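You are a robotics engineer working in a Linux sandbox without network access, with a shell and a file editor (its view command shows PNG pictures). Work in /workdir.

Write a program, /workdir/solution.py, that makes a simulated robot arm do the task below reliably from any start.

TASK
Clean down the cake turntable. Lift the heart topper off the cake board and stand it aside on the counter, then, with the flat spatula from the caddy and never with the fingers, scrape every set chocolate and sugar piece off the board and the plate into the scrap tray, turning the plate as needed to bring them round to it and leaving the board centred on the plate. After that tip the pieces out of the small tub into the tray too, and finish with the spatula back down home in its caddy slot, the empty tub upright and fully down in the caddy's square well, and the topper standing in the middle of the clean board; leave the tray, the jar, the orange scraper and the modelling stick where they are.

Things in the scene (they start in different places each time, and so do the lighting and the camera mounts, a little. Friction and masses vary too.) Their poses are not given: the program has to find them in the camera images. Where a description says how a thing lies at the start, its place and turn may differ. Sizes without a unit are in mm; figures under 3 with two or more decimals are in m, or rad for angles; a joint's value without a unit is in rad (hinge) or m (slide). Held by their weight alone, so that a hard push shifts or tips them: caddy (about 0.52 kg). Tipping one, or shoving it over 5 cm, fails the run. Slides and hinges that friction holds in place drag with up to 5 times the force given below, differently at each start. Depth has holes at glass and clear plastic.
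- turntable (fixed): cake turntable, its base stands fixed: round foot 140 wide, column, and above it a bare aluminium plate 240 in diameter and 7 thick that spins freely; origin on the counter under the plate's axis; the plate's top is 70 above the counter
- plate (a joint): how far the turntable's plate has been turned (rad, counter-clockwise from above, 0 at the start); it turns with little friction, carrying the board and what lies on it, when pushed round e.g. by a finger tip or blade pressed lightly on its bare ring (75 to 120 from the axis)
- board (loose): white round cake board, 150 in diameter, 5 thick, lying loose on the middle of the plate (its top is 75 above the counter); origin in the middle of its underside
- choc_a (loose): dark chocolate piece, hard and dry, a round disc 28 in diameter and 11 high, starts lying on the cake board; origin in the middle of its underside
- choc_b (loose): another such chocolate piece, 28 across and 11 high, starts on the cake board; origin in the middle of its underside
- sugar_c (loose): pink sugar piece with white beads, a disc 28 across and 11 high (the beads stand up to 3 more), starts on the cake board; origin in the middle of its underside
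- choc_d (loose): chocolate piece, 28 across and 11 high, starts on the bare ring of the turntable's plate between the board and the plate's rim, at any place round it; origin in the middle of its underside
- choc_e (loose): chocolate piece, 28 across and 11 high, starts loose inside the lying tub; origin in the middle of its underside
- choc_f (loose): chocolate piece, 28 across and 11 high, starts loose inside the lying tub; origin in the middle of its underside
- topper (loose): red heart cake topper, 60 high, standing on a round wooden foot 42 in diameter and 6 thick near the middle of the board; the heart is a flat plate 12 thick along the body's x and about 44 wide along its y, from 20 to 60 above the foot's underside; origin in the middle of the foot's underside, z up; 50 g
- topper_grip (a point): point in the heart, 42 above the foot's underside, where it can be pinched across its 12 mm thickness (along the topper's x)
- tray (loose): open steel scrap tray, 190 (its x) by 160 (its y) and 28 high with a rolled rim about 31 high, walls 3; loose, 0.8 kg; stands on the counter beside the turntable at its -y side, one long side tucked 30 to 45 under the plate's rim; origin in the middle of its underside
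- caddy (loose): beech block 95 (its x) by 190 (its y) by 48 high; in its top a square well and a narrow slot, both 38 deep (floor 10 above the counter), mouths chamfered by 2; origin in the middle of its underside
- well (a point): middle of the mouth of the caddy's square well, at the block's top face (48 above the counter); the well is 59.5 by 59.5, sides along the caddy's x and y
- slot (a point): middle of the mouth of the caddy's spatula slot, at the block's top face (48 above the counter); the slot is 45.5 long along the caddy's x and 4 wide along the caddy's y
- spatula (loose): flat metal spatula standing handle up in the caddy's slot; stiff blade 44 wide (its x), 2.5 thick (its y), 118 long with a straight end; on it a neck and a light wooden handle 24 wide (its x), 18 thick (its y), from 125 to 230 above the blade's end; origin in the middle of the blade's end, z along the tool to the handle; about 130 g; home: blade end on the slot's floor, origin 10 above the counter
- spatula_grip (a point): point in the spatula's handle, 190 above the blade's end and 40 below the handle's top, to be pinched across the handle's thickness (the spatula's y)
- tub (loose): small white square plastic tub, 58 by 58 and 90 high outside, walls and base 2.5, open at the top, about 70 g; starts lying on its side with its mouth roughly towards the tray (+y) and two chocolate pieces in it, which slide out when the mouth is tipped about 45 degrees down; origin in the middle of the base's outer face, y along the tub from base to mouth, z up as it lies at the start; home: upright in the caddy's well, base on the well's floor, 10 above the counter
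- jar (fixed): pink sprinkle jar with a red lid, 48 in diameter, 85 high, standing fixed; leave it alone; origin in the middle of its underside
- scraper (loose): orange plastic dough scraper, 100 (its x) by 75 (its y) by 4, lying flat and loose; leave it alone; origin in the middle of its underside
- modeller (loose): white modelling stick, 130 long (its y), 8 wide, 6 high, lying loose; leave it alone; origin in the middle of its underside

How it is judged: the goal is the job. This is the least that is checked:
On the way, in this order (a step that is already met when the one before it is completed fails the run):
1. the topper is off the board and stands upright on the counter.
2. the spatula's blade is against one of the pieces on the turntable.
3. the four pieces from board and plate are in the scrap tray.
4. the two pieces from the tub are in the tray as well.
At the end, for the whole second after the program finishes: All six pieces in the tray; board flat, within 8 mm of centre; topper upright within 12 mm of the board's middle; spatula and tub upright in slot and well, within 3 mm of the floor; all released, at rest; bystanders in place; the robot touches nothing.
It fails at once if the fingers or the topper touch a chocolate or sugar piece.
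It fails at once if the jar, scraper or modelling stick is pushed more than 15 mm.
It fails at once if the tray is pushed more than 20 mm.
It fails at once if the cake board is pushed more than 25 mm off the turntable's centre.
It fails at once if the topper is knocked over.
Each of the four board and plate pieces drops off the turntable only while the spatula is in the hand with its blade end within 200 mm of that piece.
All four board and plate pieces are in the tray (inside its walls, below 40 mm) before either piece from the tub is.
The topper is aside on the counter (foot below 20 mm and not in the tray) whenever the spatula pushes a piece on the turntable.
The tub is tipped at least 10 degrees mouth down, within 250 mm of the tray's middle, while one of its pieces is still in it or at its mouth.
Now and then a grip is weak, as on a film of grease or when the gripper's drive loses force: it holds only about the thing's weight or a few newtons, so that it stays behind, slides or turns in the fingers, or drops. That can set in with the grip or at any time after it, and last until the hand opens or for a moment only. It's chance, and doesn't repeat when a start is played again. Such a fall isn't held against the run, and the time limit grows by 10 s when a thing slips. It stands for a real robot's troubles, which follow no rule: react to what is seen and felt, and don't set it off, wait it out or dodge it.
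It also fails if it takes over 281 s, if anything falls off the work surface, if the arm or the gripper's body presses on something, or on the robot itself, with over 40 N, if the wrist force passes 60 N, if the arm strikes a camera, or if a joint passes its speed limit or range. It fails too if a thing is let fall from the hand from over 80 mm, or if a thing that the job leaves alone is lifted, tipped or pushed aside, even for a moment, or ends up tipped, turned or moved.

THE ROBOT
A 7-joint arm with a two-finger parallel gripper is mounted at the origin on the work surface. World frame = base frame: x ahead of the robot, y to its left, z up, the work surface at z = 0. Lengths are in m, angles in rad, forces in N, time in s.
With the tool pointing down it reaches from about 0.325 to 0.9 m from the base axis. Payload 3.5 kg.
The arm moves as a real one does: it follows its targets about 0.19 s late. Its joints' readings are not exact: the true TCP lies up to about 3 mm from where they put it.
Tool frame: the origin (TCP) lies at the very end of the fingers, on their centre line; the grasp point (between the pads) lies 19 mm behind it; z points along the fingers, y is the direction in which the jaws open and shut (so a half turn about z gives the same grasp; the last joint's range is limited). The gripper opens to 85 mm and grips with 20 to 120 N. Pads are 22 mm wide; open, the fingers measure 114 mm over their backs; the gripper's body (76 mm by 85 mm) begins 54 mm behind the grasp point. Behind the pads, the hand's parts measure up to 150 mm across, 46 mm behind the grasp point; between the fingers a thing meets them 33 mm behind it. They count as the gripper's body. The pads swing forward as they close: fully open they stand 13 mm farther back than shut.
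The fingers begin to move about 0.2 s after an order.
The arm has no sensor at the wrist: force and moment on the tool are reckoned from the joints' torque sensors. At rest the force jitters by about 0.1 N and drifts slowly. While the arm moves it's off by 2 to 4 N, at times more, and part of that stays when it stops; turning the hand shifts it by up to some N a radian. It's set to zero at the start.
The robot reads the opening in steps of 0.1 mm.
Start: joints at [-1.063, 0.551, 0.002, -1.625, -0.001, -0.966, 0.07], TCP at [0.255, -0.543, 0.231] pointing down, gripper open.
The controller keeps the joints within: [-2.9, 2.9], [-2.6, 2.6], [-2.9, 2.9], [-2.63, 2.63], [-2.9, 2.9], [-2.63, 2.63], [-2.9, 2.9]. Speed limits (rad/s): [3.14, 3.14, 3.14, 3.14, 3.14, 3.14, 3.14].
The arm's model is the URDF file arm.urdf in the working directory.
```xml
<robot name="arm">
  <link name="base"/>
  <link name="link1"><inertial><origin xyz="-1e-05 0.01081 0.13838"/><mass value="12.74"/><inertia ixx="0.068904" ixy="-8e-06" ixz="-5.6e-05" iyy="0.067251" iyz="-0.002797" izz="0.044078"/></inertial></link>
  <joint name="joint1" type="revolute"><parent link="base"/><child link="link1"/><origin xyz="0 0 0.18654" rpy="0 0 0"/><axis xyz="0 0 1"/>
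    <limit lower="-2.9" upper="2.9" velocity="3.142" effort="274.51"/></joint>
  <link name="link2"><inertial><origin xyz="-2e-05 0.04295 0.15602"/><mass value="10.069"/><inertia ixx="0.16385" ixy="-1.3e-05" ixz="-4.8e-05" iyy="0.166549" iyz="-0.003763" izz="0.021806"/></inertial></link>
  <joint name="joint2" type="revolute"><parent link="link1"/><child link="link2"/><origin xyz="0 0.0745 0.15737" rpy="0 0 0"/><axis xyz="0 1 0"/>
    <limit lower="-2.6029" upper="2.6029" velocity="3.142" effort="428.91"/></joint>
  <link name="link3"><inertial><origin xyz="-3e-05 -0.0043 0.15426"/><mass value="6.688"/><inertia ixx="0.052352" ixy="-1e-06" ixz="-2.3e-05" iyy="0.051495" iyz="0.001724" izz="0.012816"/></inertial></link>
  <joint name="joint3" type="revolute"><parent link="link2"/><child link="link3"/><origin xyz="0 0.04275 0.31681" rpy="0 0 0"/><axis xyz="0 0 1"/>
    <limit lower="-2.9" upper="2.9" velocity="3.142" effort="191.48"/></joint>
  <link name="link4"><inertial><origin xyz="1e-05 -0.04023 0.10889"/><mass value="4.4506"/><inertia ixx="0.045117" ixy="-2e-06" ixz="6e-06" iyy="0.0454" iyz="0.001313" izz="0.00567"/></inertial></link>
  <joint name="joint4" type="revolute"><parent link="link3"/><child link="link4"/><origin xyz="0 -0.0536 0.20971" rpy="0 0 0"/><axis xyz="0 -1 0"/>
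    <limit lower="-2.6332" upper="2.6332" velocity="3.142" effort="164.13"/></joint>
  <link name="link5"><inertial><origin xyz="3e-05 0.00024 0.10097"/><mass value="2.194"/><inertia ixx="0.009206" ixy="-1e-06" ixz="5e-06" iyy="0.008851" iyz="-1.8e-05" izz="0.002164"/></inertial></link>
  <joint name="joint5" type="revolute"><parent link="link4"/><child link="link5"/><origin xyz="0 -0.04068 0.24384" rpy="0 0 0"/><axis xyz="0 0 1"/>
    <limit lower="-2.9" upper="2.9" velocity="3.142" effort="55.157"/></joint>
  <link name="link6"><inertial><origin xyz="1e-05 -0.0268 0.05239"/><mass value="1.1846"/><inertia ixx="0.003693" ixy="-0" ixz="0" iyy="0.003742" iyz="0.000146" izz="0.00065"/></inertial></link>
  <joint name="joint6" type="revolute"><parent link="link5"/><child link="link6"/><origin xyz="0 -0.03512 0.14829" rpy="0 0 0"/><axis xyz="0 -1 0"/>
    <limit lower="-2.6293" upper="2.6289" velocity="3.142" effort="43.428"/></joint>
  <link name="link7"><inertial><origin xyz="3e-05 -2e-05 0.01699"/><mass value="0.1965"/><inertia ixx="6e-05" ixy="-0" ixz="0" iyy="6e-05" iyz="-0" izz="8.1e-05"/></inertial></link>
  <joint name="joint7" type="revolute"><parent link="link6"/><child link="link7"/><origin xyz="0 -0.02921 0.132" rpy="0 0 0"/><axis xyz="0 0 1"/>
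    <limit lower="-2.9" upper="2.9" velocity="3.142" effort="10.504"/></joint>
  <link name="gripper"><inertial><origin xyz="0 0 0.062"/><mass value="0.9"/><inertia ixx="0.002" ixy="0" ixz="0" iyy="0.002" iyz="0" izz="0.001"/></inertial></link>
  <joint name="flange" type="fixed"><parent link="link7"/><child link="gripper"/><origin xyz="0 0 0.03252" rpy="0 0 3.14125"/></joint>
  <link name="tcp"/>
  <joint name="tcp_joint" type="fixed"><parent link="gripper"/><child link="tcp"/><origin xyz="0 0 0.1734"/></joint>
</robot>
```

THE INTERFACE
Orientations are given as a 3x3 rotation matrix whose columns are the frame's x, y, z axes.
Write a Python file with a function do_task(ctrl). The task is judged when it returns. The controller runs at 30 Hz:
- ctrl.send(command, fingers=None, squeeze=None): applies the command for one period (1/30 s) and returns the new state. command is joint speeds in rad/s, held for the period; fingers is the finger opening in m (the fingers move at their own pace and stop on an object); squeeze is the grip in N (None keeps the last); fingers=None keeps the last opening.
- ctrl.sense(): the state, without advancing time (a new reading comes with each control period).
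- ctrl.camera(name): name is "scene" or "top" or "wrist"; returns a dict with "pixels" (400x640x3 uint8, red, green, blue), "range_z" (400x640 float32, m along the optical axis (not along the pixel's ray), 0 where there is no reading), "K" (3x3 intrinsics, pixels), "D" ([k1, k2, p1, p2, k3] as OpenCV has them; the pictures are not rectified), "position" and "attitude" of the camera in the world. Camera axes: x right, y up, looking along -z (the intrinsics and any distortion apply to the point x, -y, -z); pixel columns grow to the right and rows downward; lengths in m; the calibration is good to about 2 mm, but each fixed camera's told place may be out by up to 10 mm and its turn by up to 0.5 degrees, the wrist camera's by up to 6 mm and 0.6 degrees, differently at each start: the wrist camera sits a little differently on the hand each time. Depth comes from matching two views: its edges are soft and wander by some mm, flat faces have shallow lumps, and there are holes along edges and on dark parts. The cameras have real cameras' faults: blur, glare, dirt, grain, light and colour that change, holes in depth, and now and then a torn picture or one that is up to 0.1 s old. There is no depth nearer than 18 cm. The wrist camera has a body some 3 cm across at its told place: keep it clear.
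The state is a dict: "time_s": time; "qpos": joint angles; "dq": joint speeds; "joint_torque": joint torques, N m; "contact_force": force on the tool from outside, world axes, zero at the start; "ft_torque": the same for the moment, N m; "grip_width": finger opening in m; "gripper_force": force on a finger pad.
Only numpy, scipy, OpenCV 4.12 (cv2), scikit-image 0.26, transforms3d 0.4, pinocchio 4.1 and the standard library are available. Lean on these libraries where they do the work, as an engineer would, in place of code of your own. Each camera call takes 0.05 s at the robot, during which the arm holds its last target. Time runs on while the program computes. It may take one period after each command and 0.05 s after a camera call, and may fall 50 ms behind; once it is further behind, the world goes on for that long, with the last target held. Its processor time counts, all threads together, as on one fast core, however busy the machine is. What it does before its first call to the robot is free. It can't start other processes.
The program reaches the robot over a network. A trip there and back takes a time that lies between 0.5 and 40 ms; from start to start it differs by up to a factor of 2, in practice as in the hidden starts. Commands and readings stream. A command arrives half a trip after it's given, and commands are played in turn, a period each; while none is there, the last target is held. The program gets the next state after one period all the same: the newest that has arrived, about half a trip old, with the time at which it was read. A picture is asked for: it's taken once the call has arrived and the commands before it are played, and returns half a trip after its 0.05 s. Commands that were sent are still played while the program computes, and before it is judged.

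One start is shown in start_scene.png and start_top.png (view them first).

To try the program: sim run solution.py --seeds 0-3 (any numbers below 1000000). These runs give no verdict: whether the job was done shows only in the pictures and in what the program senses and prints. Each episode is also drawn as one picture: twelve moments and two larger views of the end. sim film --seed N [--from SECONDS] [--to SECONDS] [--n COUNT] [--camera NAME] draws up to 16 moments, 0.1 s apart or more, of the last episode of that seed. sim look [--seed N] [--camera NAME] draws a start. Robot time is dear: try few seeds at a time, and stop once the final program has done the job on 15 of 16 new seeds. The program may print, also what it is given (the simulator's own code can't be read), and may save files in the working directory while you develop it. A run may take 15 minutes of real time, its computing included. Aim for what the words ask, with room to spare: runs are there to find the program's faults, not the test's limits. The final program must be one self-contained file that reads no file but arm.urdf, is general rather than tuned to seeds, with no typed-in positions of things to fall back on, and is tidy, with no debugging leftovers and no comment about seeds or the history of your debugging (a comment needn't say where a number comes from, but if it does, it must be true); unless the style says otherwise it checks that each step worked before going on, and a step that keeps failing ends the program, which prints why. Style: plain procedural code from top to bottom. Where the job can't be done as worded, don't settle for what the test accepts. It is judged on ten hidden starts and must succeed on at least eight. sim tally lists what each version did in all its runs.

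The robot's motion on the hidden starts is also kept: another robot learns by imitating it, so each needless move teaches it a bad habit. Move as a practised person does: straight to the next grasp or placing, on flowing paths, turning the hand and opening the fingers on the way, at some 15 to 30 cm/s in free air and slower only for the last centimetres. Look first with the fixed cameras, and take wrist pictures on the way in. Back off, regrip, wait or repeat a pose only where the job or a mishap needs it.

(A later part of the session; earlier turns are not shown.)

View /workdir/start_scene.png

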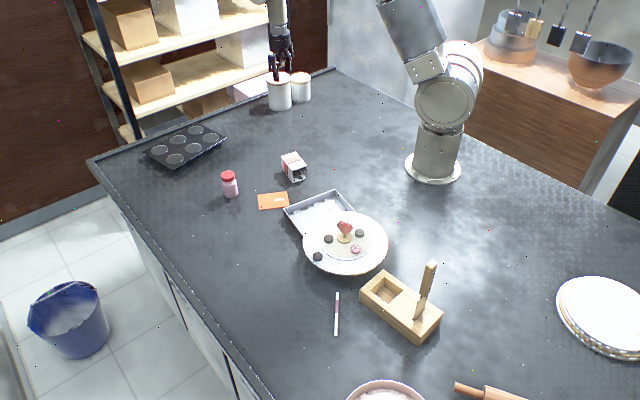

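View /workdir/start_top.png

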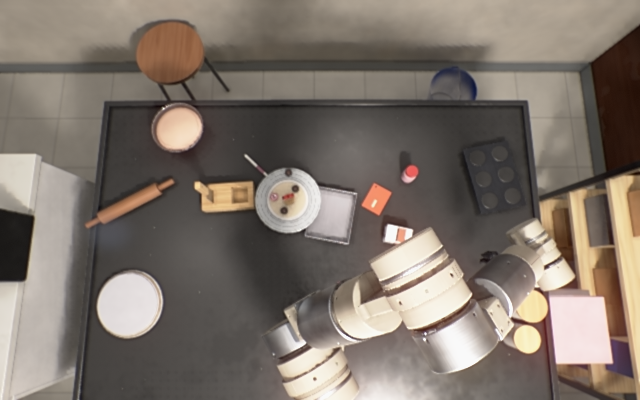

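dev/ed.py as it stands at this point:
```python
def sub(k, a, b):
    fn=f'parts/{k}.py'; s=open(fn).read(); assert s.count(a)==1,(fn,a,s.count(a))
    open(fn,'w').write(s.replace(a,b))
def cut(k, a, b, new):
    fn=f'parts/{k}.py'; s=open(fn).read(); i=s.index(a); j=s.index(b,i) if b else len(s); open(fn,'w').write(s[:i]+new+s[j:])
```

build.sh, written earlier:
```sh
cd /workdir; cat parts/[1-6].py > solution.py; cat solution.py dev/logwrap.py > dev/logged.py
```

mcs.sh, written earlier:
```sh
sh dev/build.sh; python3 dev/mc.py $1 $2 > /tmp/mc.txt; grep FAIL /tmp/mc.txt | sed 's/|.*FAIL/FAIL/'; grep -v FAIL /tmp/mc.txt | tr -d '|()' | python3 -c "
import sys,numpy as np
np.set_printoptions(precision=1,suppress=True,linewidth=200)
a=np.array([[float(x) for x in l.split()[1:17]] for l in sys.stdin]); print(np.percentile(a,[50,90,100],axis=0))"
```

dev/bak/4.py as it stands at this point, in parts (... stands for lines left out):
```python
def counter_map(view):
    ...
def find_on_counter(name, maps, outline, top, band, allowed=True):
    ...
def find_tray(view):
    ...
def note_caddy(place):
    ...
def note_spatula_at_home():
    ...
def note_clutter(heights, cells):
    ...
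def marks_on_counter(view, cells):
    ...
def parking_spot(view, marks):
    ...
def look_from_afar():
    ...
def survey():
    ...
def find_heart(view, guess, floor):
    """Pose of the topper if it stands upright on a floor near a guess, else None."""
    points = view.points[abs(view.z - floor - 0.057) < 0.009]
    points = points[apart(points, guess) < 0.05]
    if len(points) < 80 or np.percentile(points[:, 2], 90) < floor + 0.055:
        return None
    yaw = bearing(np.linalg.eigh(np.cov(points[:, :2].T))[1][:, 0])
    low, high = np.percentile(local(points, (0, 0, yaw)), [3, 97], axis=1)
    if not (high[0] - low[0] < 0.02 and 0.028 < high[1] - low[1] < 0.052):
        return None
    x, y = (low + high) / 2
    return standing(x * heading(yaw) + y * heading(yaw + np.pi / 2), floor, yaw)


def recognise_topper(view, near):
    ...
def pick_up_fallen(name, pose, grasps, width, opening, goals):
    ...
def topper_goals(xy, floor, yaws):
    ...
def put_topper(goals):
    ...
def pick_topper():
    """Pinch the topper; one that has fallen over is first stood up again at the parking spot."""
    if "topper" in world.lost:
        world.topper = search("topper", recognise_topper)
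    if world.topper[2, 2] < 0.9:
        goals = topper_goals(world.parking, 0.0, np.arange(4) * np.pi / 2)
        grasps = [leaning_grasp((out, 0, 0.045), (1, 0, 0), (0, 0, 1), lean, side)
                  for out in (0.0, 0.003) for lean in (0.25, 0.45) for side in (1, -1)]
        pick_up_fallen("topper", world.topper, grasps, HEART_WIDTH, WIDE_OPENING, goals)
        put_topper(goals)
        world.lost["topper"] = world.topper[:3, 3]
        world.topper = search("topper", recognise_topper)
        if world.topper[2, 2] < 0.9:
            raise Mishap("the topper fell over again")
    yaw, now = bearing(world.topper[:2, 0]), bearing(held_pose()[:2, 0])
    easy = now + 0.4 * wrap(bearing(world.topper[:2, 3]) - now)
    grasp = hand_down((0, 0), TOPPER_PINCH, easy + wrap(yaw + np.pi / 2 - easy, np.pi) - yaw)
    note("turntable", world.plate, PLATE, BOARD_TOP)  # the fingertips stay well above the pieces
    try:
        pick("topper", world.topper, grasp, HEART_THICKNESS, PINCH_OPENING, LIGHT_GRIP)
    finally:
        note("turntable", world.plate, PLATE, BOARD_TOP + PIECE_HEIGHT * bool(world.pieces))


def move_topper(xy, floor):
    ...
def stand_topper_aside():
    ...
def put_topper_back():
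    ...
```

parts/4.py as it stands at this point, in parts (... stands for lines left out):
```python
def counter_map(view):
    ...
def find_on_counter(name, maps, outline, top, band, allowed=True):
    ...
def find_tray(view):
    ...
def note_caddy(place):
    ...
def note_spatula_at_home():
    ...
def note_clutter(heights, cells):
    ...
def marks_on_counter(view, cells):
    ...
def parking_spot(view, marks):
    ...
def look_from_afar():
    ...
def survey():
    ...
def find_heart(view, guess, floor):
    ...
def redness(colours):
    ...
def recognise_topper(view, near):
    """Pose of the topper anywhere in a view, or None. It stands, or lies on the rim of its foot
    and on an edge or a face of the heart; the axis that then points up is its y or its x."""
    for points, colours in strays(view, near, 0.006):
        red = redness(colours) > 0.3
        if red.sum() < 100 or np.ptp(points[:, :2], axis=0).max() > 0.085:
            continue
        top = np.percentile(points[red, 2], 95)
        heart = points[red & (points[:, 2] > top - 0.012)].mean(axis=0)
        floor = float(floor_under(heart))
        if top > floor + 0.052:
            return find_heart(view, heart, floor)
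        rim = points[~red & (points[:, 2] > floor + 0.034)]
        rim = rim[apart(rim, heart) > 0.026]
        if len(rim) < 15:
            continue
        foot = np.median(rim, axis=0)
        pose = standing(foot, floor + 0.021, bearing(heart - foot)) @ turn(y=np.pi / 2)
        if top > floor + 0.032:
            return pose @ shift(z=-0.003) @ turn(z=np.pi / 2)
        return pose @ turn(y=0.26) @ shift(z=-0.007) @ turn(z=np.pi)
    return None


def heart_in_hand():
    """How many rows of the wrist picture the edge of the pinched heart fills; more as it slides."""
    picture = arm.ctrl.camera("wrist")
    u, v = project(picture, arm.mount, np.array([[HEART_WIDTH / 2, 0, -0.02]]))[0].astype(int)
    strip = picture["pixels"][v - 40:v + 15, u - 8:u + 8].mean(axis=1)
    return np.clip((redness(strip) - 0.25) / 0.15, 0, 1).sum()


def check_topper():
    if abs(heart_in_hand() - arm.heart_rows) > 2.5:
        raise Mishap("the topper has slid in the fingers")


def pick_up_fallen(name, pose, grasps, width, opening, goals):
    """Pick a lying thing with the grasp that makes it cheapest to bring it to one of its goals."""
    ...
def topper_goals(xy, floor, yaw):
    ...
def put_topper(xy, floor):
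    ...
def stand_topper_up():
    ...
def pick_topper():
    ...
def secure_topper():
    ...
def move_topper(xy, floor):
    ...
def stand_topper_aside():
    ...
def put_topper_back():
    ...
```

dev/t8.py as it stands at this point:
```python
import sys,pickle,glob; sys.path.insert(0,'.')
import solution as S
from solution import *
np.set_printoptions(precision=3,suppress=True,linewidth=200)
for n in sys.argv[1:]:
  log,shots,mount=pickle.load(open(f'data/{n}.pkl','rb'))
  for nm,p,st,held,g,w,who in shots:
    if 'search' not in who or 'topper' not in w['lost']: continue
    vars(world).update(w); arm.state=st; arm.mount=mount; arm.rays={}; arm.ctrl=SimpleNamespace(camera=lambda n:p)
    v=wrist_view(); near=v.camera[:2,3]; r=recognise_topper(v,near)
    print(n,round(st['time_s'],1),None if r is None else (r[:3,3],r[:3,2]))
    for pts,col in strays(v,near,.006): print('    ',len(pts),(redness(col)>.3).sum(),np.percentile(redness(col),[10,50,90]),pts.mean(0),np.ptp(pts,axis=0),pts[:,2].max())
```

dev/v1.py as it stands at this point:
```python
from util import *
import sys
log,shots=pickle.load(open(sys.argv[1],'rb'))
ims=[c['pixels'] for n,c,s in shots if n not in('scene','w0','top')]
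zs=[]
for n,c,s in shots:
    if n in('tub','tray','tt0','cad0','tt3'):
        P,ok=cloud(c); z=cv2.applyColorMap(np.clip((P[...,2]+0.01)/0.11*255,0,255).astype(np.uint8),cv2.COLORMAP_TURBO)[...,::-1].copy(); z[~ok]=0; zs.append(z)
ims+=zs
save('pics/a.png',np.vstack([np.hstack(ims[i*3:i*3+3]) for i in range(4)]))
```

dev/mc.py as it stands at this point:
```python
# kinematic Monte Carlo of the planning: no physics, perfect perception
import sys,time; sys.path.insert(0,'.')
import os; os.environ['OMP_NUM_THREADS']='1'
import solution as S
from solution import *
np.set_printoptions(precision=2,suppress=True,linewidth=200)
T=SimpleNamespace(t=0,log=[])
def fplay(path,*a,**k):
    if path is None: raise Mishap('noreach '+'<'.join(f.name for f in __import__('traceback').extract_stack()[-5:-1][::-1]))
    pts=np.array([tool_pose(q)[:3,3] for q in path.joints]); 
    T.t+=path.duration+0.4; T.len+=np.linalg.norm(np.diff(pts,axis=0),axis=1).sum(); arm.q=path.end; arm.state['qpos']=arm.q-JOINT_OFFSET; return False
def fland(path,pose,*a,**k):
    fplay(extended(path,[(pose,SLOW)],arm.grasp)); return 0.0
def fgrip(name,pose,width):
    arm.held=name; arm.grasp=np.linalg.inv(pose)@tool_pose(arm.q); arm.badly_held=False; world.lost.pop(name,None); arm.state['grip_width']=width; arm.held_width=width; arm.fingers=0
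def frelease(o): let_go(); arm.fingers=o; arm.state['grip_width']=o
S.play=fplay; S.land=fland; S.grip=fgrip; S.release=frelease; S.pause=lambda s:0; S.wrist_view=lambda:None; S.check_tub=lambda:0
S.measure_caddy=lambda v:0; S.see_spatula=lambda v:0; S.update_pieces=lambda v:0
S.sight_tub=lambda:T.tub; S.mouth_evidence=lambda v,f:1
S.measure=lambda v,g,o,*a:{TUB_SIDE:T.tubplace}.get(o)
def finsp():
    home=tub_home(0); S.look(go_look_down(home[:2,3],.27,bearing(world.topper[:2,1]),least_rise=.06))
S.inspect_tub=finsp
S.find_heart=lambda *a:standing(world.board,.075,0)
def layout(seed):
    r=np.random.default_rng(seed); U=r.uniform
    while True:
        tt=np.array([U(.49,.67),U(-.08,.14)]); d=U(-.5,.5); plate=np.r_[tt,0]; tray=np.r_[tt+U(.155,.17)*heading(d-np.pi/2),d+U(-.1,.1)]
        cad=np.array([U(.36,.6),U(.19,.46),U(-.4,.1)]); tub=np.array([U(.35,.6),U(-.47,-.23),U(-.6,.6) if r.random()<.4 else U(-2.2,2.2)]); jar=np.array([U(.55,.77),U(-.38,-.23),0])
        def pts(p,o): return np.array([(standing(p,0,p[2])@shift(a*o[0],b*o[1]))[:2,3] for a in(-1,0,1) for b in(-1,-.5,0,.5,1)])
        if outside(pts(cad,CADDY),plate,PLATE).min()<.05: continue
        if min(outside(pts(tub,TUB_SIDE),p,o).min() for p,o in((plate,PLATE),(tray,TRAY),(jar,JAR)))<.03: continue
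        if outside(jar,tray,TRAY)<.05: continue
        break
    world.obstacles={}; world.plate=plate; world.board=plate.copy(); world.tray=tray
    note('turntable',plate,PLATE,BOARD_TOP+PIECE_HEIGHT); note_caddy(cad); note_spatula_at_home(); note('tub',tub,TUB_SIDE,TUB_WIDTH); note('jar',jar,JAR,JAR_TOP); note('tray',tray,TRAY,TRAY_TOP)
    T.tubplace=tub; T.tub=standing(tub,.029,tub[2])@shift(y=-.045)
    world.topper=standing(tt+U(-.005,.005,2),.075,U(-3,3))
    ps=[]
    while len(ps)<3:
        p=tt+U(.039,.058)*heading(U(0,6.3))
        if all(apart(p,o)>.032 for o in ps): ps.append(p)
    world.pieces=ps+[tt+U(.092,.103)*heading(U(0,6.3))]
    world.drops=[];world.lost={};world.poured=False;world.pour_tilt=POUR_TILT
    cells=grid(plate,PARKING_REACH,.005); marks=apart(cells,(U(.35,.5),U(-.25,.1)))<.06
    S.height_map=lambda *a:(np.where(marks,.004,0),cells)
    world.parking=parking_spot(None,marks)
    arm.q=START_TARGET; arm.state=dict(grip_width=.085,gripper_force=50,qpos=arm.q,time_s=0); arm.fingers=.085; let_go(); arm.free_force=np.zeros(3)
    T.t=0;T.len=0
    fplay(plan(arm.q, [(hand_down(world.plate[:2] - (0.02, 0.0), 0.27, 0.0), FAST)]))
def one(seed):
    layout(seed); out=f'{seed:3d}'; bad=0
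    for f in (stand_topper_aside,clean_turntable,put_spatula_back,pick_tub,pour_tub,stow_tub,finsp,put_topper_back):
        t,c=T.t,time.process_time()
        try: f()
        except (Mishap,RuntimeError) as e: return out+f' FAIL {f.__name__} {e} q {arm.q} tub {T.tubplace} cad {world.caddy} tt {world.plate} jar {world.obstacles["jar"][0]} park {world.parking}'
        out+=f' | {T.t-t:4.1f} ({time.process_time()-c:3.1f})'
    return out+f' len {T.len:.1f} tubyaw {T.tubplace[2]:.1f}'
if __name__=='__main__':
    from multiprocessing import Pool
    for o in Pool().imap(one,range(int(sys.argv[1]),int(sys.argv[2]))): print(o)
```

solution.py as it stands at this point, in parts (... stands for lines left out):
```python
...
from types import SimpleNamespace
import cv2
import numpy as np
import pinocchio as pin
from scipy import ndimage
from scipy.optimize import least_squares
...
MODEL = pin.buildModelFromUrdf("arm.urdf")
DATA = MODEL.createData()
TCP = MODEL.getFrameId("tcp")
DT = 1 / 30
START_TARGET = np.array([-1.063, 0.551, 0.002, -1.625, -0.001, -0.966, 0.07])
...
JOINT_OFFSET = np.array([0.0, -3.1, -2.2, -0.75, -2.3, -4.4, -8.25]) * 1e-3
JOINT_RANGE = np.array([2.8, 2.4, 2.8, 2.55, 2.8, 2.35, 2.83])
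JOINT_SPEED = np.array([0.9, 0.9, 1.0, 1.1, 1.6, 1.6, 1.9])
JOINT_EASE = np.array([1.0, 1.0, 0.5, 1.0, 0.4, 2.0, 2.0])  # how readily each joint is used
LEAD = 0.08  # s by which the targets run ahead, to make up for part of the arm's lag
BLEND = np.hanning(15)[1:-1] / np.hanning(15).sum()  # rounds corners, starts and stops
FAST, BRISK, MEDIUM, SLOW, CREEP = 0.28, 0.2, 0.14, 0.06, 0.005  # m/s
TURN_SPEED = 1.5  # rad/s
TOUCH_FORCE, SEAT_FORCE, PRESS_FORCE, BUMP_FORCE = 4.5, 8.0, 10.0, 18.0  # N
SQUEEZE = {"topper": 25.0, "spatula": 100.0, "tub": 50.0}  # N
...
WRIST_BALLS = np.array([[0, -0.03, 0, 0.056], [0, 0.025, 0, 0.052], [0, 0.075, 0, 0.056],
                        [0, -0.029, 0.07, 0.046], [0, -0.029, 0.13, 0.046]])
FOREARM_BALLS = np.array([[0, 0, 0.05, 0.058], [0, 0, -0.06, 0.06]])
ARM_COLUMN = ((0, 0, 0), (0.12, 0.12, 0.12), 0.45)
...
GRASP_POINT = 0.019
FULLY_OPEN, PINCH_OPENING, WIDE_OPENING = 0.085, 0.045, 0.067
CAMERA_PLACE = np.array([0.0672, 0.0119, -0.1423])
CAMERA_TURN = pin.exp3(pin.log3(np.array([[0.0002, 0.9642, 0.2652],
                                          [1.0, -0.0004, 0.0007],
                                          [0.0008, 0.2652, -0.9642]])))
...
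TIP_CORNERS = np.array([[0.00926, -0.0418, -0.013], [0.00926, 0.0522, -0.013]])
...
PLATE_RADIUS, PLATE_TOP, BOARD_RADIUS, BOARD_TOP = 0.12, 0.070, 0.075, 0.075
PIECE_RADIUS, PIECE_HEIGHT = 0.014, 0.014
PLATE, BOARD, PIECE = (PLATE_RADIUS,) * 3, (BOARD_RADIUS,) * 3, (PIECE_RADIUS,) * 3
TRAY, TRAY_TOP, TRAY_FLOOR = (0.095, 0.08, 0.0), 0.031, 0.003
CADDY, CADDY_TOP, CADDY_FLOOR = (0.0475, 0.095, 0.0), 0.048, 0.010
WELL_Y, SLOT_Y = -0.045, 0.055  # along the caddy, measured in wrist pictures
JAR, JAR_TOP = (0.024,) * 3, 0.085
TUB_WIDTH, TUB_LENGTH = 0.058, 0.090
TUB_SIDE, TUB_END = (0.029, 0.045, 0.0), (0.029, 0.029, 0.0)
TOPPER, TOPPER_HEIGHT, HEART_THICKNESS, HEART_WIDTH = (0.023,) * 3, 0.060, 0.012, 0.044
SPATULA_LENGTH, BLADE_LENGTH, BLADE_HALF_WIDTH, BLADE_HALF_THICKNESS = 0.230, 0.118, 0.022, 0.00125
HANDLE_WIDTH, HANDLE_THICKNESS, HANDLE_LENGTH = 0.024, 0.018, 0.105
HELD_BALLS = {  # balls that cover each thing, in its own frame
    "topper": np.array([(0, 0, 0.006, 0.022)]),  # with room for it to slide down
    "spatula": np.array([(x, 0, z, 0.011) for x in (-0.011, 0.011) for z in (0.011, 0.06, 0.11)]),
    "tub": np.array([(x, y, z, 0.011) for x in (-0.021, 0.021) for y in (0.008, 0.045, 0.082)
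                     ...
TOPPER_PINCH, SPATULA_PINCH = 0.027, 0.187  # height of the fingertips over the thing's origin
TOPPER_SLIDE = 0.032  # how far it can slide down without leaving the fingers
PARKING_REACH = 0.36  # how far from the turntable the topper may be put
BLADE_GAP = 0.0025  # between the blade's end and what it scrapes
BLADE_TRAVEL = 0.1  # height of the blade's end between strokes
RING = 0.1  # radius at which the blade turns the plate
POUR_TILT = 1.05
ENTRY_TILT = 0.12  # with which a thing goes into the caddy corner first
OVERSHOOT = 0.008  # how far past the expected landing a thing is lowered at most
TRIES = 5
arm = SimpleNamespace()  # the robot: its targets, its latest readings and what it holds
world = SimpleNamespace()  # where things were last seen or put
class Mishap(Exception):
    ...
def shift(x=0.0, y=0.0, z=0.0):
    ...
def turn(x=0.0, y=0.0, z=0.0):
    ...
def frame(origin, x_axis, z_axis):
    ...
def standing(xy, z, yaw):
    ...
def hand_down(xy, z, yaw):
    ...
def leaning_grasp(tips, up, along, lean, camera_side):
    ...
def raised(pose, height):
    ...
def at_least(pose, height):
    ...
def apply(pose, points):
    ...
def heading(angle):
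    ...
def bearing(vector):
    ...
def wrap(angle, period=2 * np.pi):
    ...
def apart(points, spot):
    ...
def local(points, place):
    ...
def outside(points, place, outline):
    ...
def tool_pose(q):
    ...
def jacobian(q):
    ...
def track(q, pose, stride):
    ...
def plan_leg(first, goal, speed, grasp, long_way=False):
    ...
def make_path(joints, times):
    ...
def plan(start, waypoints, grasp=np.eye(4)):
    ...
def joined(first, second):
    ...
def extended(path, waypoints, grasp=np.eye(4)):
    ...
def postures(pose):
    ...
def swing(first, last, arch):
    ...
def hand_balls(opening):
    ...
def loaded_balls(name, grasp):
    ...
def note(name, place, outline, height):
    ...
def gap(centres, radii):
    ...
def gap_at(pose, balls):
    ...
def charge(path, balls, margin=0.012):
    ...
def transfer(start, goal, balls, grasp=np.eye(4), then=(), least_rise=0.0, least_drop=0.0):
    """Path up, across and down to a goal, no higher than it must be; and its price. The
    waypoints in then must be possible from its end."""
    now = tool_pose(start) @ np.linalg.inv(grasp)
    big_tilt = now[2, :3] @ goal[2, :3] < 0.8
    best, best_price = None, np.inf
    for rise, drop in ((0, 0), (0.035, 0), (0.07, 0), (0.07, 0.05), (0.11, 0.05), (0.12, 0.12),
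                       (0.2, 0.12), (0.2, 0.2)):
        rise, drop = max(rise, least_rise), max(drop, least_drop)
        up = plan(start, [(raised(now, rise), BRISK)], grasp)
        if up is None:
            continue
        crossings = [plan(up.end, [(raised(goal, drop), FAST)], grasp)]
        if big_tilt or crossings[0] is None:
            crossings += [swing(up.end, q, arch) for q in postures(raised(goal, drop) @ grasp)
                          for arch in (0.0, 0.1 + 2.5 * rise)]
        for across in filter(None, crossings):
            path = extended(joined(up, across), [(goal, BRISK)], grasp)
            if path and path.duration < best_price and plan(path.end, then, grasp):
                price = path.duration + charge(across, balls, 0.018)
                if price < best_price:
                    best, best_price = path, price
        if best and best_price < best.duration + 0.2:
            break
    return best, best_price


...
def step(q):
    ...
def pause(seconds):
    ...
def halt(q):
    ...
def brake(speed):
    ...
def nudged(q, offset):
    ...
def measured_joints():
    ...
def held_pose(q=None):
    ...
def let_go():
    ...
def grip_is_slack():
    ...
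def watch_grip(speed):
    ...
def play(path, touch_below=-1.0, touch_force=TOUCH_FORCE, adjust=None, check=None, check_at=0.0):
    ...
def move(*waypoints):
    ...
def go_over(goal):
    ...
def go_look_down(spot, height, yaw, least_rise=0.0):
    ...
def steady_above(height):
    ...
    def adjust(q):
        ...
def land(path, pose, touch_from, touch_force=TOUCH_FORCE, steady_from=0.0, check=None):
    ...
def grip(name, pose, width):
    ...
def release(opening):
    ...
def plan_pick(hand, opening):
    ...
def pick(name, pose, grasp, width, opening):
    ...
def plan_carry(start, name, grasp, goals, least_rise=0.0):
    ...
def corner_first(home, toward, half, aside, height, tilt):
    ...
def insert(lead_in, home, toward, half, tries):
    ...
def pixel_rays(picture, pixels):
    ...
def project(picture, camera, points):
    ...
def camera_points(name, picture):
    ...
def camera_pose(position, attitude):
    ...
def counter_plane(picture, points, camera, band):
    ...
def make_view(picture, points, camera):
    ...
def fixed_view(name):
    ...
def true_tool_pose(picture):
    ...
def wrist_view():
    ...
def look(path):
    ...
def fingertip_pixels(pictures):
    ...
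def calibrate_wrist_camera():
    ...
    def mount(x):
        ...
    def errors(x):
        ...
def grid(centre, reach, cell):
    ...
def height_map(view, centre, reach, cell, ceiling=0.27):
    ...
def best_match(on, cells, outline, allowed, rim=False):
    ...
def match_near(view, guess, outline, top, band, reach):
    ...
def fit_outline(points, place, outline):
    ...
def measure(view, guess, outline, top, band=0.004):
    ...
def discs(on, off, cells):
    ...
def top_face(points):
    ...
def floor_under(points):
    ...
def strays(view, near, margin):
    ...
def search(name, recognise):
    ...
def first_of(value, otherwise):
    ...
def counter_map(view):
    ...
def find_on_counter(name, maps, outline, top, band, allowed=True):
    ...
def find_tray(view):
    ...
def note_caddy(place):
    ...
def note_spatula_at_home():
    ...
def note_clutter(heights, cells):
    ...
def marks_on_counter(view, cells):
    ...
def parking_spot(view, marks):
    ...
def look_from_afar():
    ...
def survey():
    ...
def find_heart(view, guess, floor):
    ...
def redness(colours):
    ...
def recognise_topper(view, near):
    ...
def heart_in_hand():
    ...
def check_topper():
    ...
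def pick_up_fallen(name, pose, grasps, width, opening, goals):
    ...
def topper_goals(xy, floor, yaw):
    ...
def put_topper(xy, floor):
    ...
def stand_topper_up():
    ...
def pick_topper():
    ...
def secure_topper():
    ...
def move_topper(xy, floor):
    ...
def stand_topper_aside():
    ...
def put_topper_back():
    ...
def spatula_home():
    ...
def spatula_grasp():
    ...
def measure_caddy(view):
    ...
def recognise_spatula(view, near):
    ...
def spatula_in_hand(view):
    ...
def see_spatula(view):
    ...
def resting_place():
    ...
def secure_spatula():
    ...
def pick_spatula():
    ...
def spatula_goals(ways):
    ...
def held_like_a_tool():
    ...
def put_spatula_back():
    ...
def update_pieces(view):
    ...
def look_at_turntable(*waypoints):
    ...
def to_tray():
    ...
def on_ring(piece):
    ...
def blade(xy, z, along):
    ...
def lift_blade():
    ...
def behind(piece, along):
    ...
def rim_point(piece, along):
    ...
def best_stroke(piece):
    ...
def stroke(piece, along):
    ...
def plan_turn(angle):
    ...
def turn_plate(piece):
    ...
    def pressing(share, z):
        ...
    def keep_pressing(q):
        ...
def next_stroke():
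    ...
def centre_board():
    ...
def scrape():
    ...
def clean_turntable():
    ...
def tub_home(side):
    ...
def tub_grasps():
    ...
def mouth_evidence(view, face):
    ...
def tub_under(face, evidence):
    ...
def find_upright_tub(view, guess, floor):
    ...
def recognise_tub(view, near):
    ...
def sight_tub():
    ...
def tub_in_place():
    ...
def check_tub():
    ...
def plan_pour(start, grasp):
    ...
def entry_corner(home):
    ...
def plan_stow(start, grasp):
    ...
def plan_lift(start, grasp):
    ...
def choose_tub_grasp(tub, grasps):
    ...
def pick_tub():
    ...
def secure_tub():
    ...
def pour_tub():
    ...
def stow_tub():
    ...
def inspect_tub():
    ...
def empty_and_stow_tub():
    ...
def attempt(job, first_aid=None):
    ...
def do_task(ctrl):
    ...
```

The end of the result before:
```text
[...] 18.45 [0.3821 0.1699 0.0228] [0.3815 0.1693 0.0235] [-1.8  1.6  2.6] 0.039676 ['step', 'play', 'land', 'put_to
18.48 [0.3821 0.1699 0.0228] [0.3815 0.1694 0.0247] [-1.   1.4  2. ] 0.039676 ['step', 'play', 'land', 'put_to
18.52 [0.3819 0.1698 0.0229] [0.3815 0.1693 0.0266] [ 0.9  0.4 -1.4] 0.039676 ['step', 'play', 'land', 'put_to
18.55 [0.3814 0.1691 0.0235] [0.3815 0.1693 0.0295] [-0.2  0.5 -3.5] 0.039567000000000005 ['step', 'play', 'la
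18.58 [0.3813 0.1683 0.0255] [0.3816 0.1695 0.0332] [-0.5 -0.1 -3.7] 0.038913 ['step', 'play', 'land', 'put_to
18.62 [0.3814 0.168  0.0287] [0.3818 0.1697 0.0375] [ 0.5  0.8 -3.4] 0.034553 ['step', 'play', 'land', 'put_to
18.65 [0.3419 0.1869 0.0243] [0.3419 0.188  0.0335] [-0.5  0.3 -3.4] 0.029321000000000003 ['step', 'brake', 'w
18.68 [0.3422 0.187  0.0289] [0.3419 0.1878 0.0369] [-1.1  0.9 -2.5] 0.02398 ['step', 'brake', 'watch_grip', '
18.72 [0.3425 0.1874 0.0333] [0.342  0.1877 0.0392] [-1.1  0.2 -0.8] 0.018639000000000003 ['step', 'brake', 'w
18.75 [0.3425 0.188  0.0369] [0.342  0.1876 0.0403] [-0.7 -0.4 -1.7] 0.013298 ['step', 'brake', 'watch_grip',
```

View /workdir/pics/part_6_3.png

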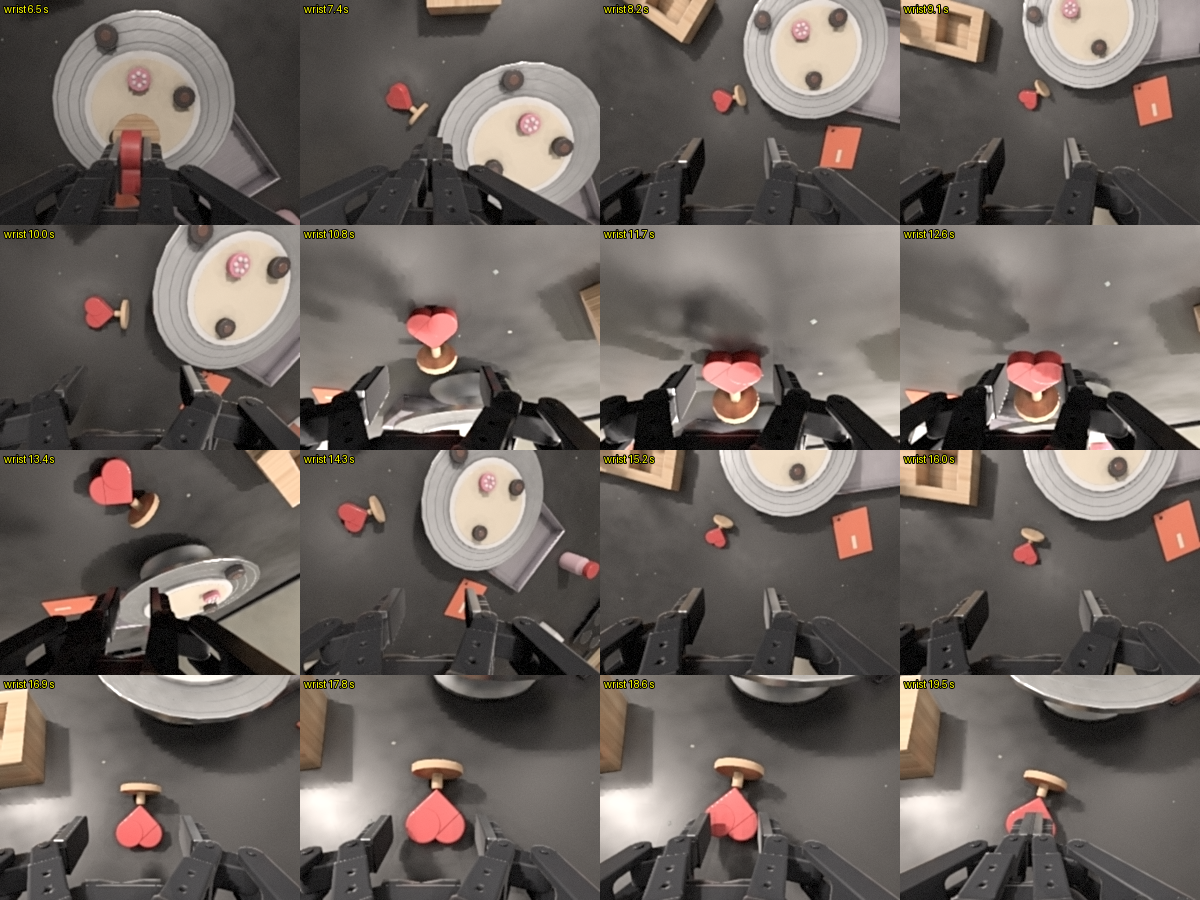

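```bash
cd /workdir && python3 - <<'E'
import sys; sys.path.insert(0,'dev')
from ed import *
sub(1,'TRIES = 5','TRIES = 8')
sub(1,'''    for rise, drop in ((0, 0), (0.035, 0), (0.07, 0), (0.07, 0.05), (0.11, 0.05), (0.12, 0.12),
                       (0.2, 0.12), (0.2, 0.2)):''','''    level = now[2, 3] - goal[2, 3]
    for rise, drop in ((0, 0), (0.035, 0), (0.05, min(level + 0.05, 0.11)), (0.07, 0), (0.07, 0.05),
                       (0.11, 0), (0.11, 0.05), (0.12, 0.12), (0.2, 0.12), (0.2, 0.2)):''')
sub(4,'view.points[abs(view.z - floor - 0.057) < 0.009]','view.points[abs(view.z - floor - 0.059) < 0.007]')
sub(4,'len(points) < 80 or np.percentile(points[:, 2], 90) < floor + 0.055','len(points) < 60 or np.percentile(points[:, 2], 90) < floor + 0.056')
sub(4,'redness(colours) > 0.3','redness(colours) > 0.27')
sub(4,'floor + 0.021, bearing','floor + 0.0205, bearing')
sub(4,'''[leaning_grasp((out, 0, 0.045), (1, 0, 0), (0, 0, 1), lean, side)
                  for out in (0.0, 0.003) for lean in (0.25, 0.45) for side in (1, -1)]''','''[leaning_grasp((-0.005, 0, 0.045), (1, 0, 0), (0, 0, 1), lean, side)
                  for lean in (0.45, 0.3, 0.15) for side in (1, -1)]''')
cut(4,'def heart_in_hand','def check_topper','''def heart_in_hand():
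    """Row of the wrist picture in which the pinched heart's edge stands out against its foot."""
    picture = arm.ctrl.camera("wrist")
    u, v = project(picture, arm.mount, np.array([[HEART_WIDTH / 2, 0, -0.02]]))[0].astype(int)
    red = redness(picture["pixels"][v - 25:v + 25, u - 8:u + 8].mean(axis=1))
    rise = red[4:] - red[:-4]
    return np.average(np.arange(len(rise)), weights=np.maximum(rise - 0.6 * rise.max(), 1e-9))


''')
E
sed -i 's/heart_rows/heart_row/g' parts/4.py
sh dev/build.sh; python3 dev/t8.py i6 i3 i4 | grep -v "^   "; cat > dev/t9.py <<'E'
import sys,pickle,glob; sys.path.insert(0,'.')
from solution import *
for n in sys.argv[1:]:
  log,shots,mount=pickle.load(open(f'data/{n}.pkl','rb')); arm.mount=mount
  for nm,p,st,held,g,w,who in shots:
    arm.ctrl=SimpleNamespace(camera=lambda n:p)
    if held=='topper': print(n,round(st['time_s'],1),who,round(heart_in_hand(),1))
E
python3 dev/t9.py i4 i3 i6; sh dev/mcs.sh 0 200
```

```text
i6 8.3 (array([ 0.585, -0.029,  0.075]), array([0., 0., 1.]))
i6 14.2 (array([0.604, 0.208, 0.   ]), array([0., 0., 1.]))
i6 15.4 (array([0.605, 0.208, 0.   ]), array([0., 0., 1.]))
i6 17.0 None
i6 18.6 (array([0.605, 0.21 , 0.   ]), array([0., 0., 1.]))
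i6 20.9 None
i3 8.7 (array([0.387, 0.132, 0.022]), array([-0.598,  0.759, -0.257]))
i3 14.8 (array([0.382, 0.169, 0.022]), array([-0.873,  0.414, -0.257]))
i4 8.7 (array([0.285, 0.281, 0.021]), array([ 0.932, -0.361,  0.   ]))
i4 9.8 (array([0.284, 0.281, 0.021]), array([ 0.937, -0.35 ,  0.   ]))
i4 21.2 (array([0.36 , 0.261, 0.   ]), array([0., 0., 1.]))
i4 5.8 heart_in_hand<pick_topper 29.9
i4 23.6 heart_in_hand<pick_topper 26.3
i4 23.9 heart_in_hand<check_topper 26.3
i4 27.1 heart_in_hand<pick_topper 25.1
i4 29.4 heart_in_hand<secure_topper 26.3
i4 30.9 heart_in_hand<check_topper 27.9
i4 35.6 heart_in_hand<pick_topper 26.9
i4 37.5 heart_in_hand<check_topper 23.6
i4 40.8 heart_in_hand<pick_topper 24.1
i4 42.4 heart_in_hand<check_topper 25.9
i3 5.8 heart_in_hand<pick_topper 23.8
i6 5.9 heart_in_hand<pick_topper 24.8
i6 10.8 heart_in_hand<pick_topper 25.3
multiprocessing.pool.RemoteTraceback: 
"""
Traceback (most recent call last):
  File "/workdir/dev/mc.py", line 55, in one
    try: f()
         ~^^
  File "/workdir/solution.py", line 1190, in stand_topper_aside
    move_topper(world.parking, 0.0)
    ~~~~~~~~~~~^^^^^^^^^^^^^^^^^^^^
  File "/workdir/solution.py", line 1185, in move_topper
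    pick_topper()
    ~~~~~~~~~~~^^
  File "/workdir/solution.py", line 1166, in pick_topper
    arm.heart_row = heart_in_hand()
                    ~~~~~~~~~~~~~^^
  File "/workdir/solution.py", line 1076, in heart_in_hand
    picture = arm.ctrl.camera("wrist")
              ^^^^^^^^
AttributeError: 'types.SimpleNamespace' object has no attribute 'ctrl'
"""

The above exception was the direct cause of the following exception:

Traceback (most recent call last):
  File "/workdir/dev/mc.py", line 61, in <module>
    for o in Pool().imap(one,range(int(sys.argv[1]),int(sys.argv[2]))): print(o)
             ~~~~~~~~~~~^^^^^^^^^^^^^^^^^^^^^^^^^^^^^^^^^^^^^^^^^^^^^^
AttributeError: 'types.SimpleNamespace' object has no attribute 'ctrl'
Traceback (most recent call last):
  File "<string>", line 4, in <module>
    a=np.array([[float(x) for x in l.split()[1:17]] for l in sys.stdin]); print(np.percentile(a,[50,90,100],axis=0))
                                                                                ~~~~~~~~~~~~~^^^^^^^^^^^^^^^^^^^^^^
IndexError: index -1 is out of bounds for axis 0 with size 0
```

```bash
cd /workdir && sed -i 's/^S.measure_caddy=/S.heart_in_hand=lambda:0; S.measure_caddy=/' dev/mc.py; cat > dev/t9.py <<'E'
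import sys,pickle,glob; sys.path.insert(0,'.')
from solution import *
ims=[]
for n in sys.argv[1:]:
  log,shots,mount=pickle.load(open(f'data/{n}.pkl','rb')); arm.mount=mount
  for nm,p,st,held,g,w,who in shots:
    arm.ctrl=SimpleNamespace(camera=lambda n:p)
    if held=='topper':
        u, v = project(p, arm.mount, np.array([[HEART_WIDTH / 2, 0, -0.02]]))[0].astype(int)
        c=p['pixels'][v-50:v+40,u-35:u+35]; im=cv2.resize(c,None,fx=4,fy=4); r=redness(c[:,27:43].mean(axis=1))
        cv2.polylines(im,[np.c_[r*300,np.arange(90)*4+2].astype(np.int32)],False,(0,255,0)); cv2.putText(im,f"{st['time_s']:.1f} {heart_in_hand():.1f}",(100,20),0,.6,(0,255,255),2); ims.append(im)
ims=ims[:14]+[ims[0]*0]*(14-len(ims))
cv2.imwrite('pics/a.png',np.vstack([np.hstack(ims[:7]),np.hstack(ims[7:])])[...,::-1])
E
python3 dev/t9.py i4 i3 i6;  sh dev/mcs.sh 0 200
```

View /workdir/pics/a.png

```text
[[ 3.8  0.1 20.4  0.   3.7  0.   4.8  0.4  3.4  0.   5.8  0.1  2.2  0.1  5.3  0.1]
 [ 4.1  0.1 22.3  0.   4.1  0.   5.3  0.7  4.7  0.   6.6  0.2  3.   0.5  5.8  0.1]
 [ 4.3  0.2 29.1  0.1  4.5  0.   9.   1.9  6.   0.1  8.6  0.3  5.   0.7  6.6  0.2]]
```

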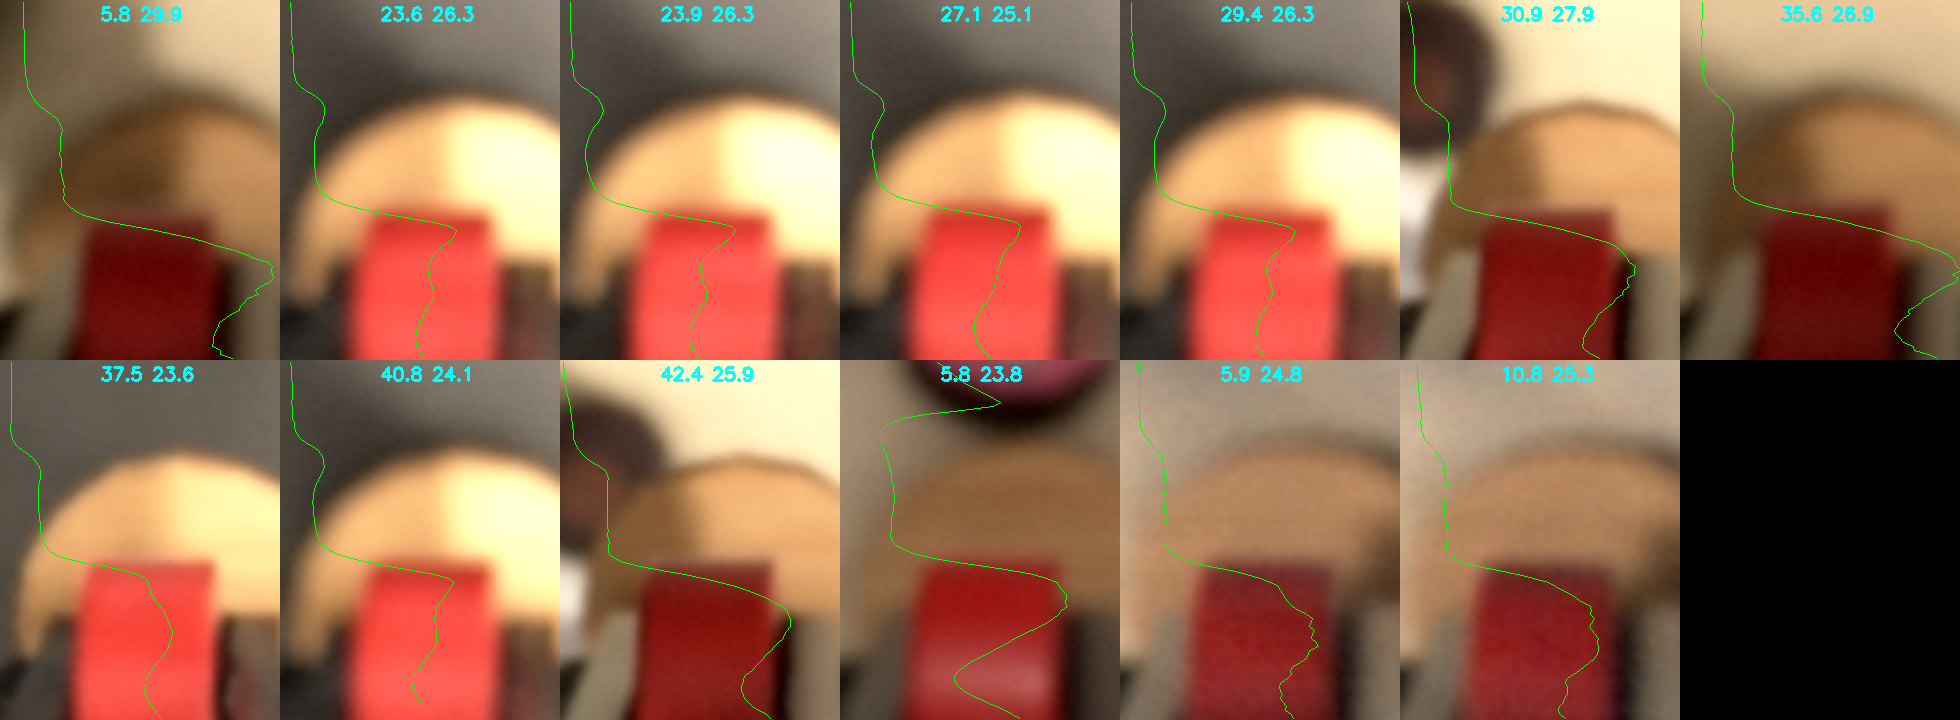

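```bash
cd /workdir && python3 - <<'E'
import sys; sys.path.insert(0,'dev')
from ed import *
cut(4,'    red = redness(picture["pixels"][v - 25','def check_topper','''    green = picture["pixels"][v - 22:v + 18, u - 8:u + 8, 1].mean(axis=1)
    drop = green[:-4] - green[4:]
    return np.average(np.arange(len(drop)), weights=np.maximum(drop - 0.6 * drop.max(), 1e-9))


''')
E
sh dev/build.sh; sed -i 's/ims.append(im)$/ims.append(im); print(n,round(st["time_s"],1),round(heart_in_hand(),1))/' dev/t9.py;  python3 dev/t9.py i4 i3 i6 | xargs
```

```text
i4 5.8 25.8 i4 23.6 22.1 i4 23.9 22.2 i4 27.1 20.7 i4 29.4 22.1 i4 30.9 22.8 i4 35.6 21.7 i4 37.5 20.1 i4 40.8 19.8 i4 42.4 20.7 i3 5.8 20.0 i6 5.9 20.0 i6 10.8 20.4
```

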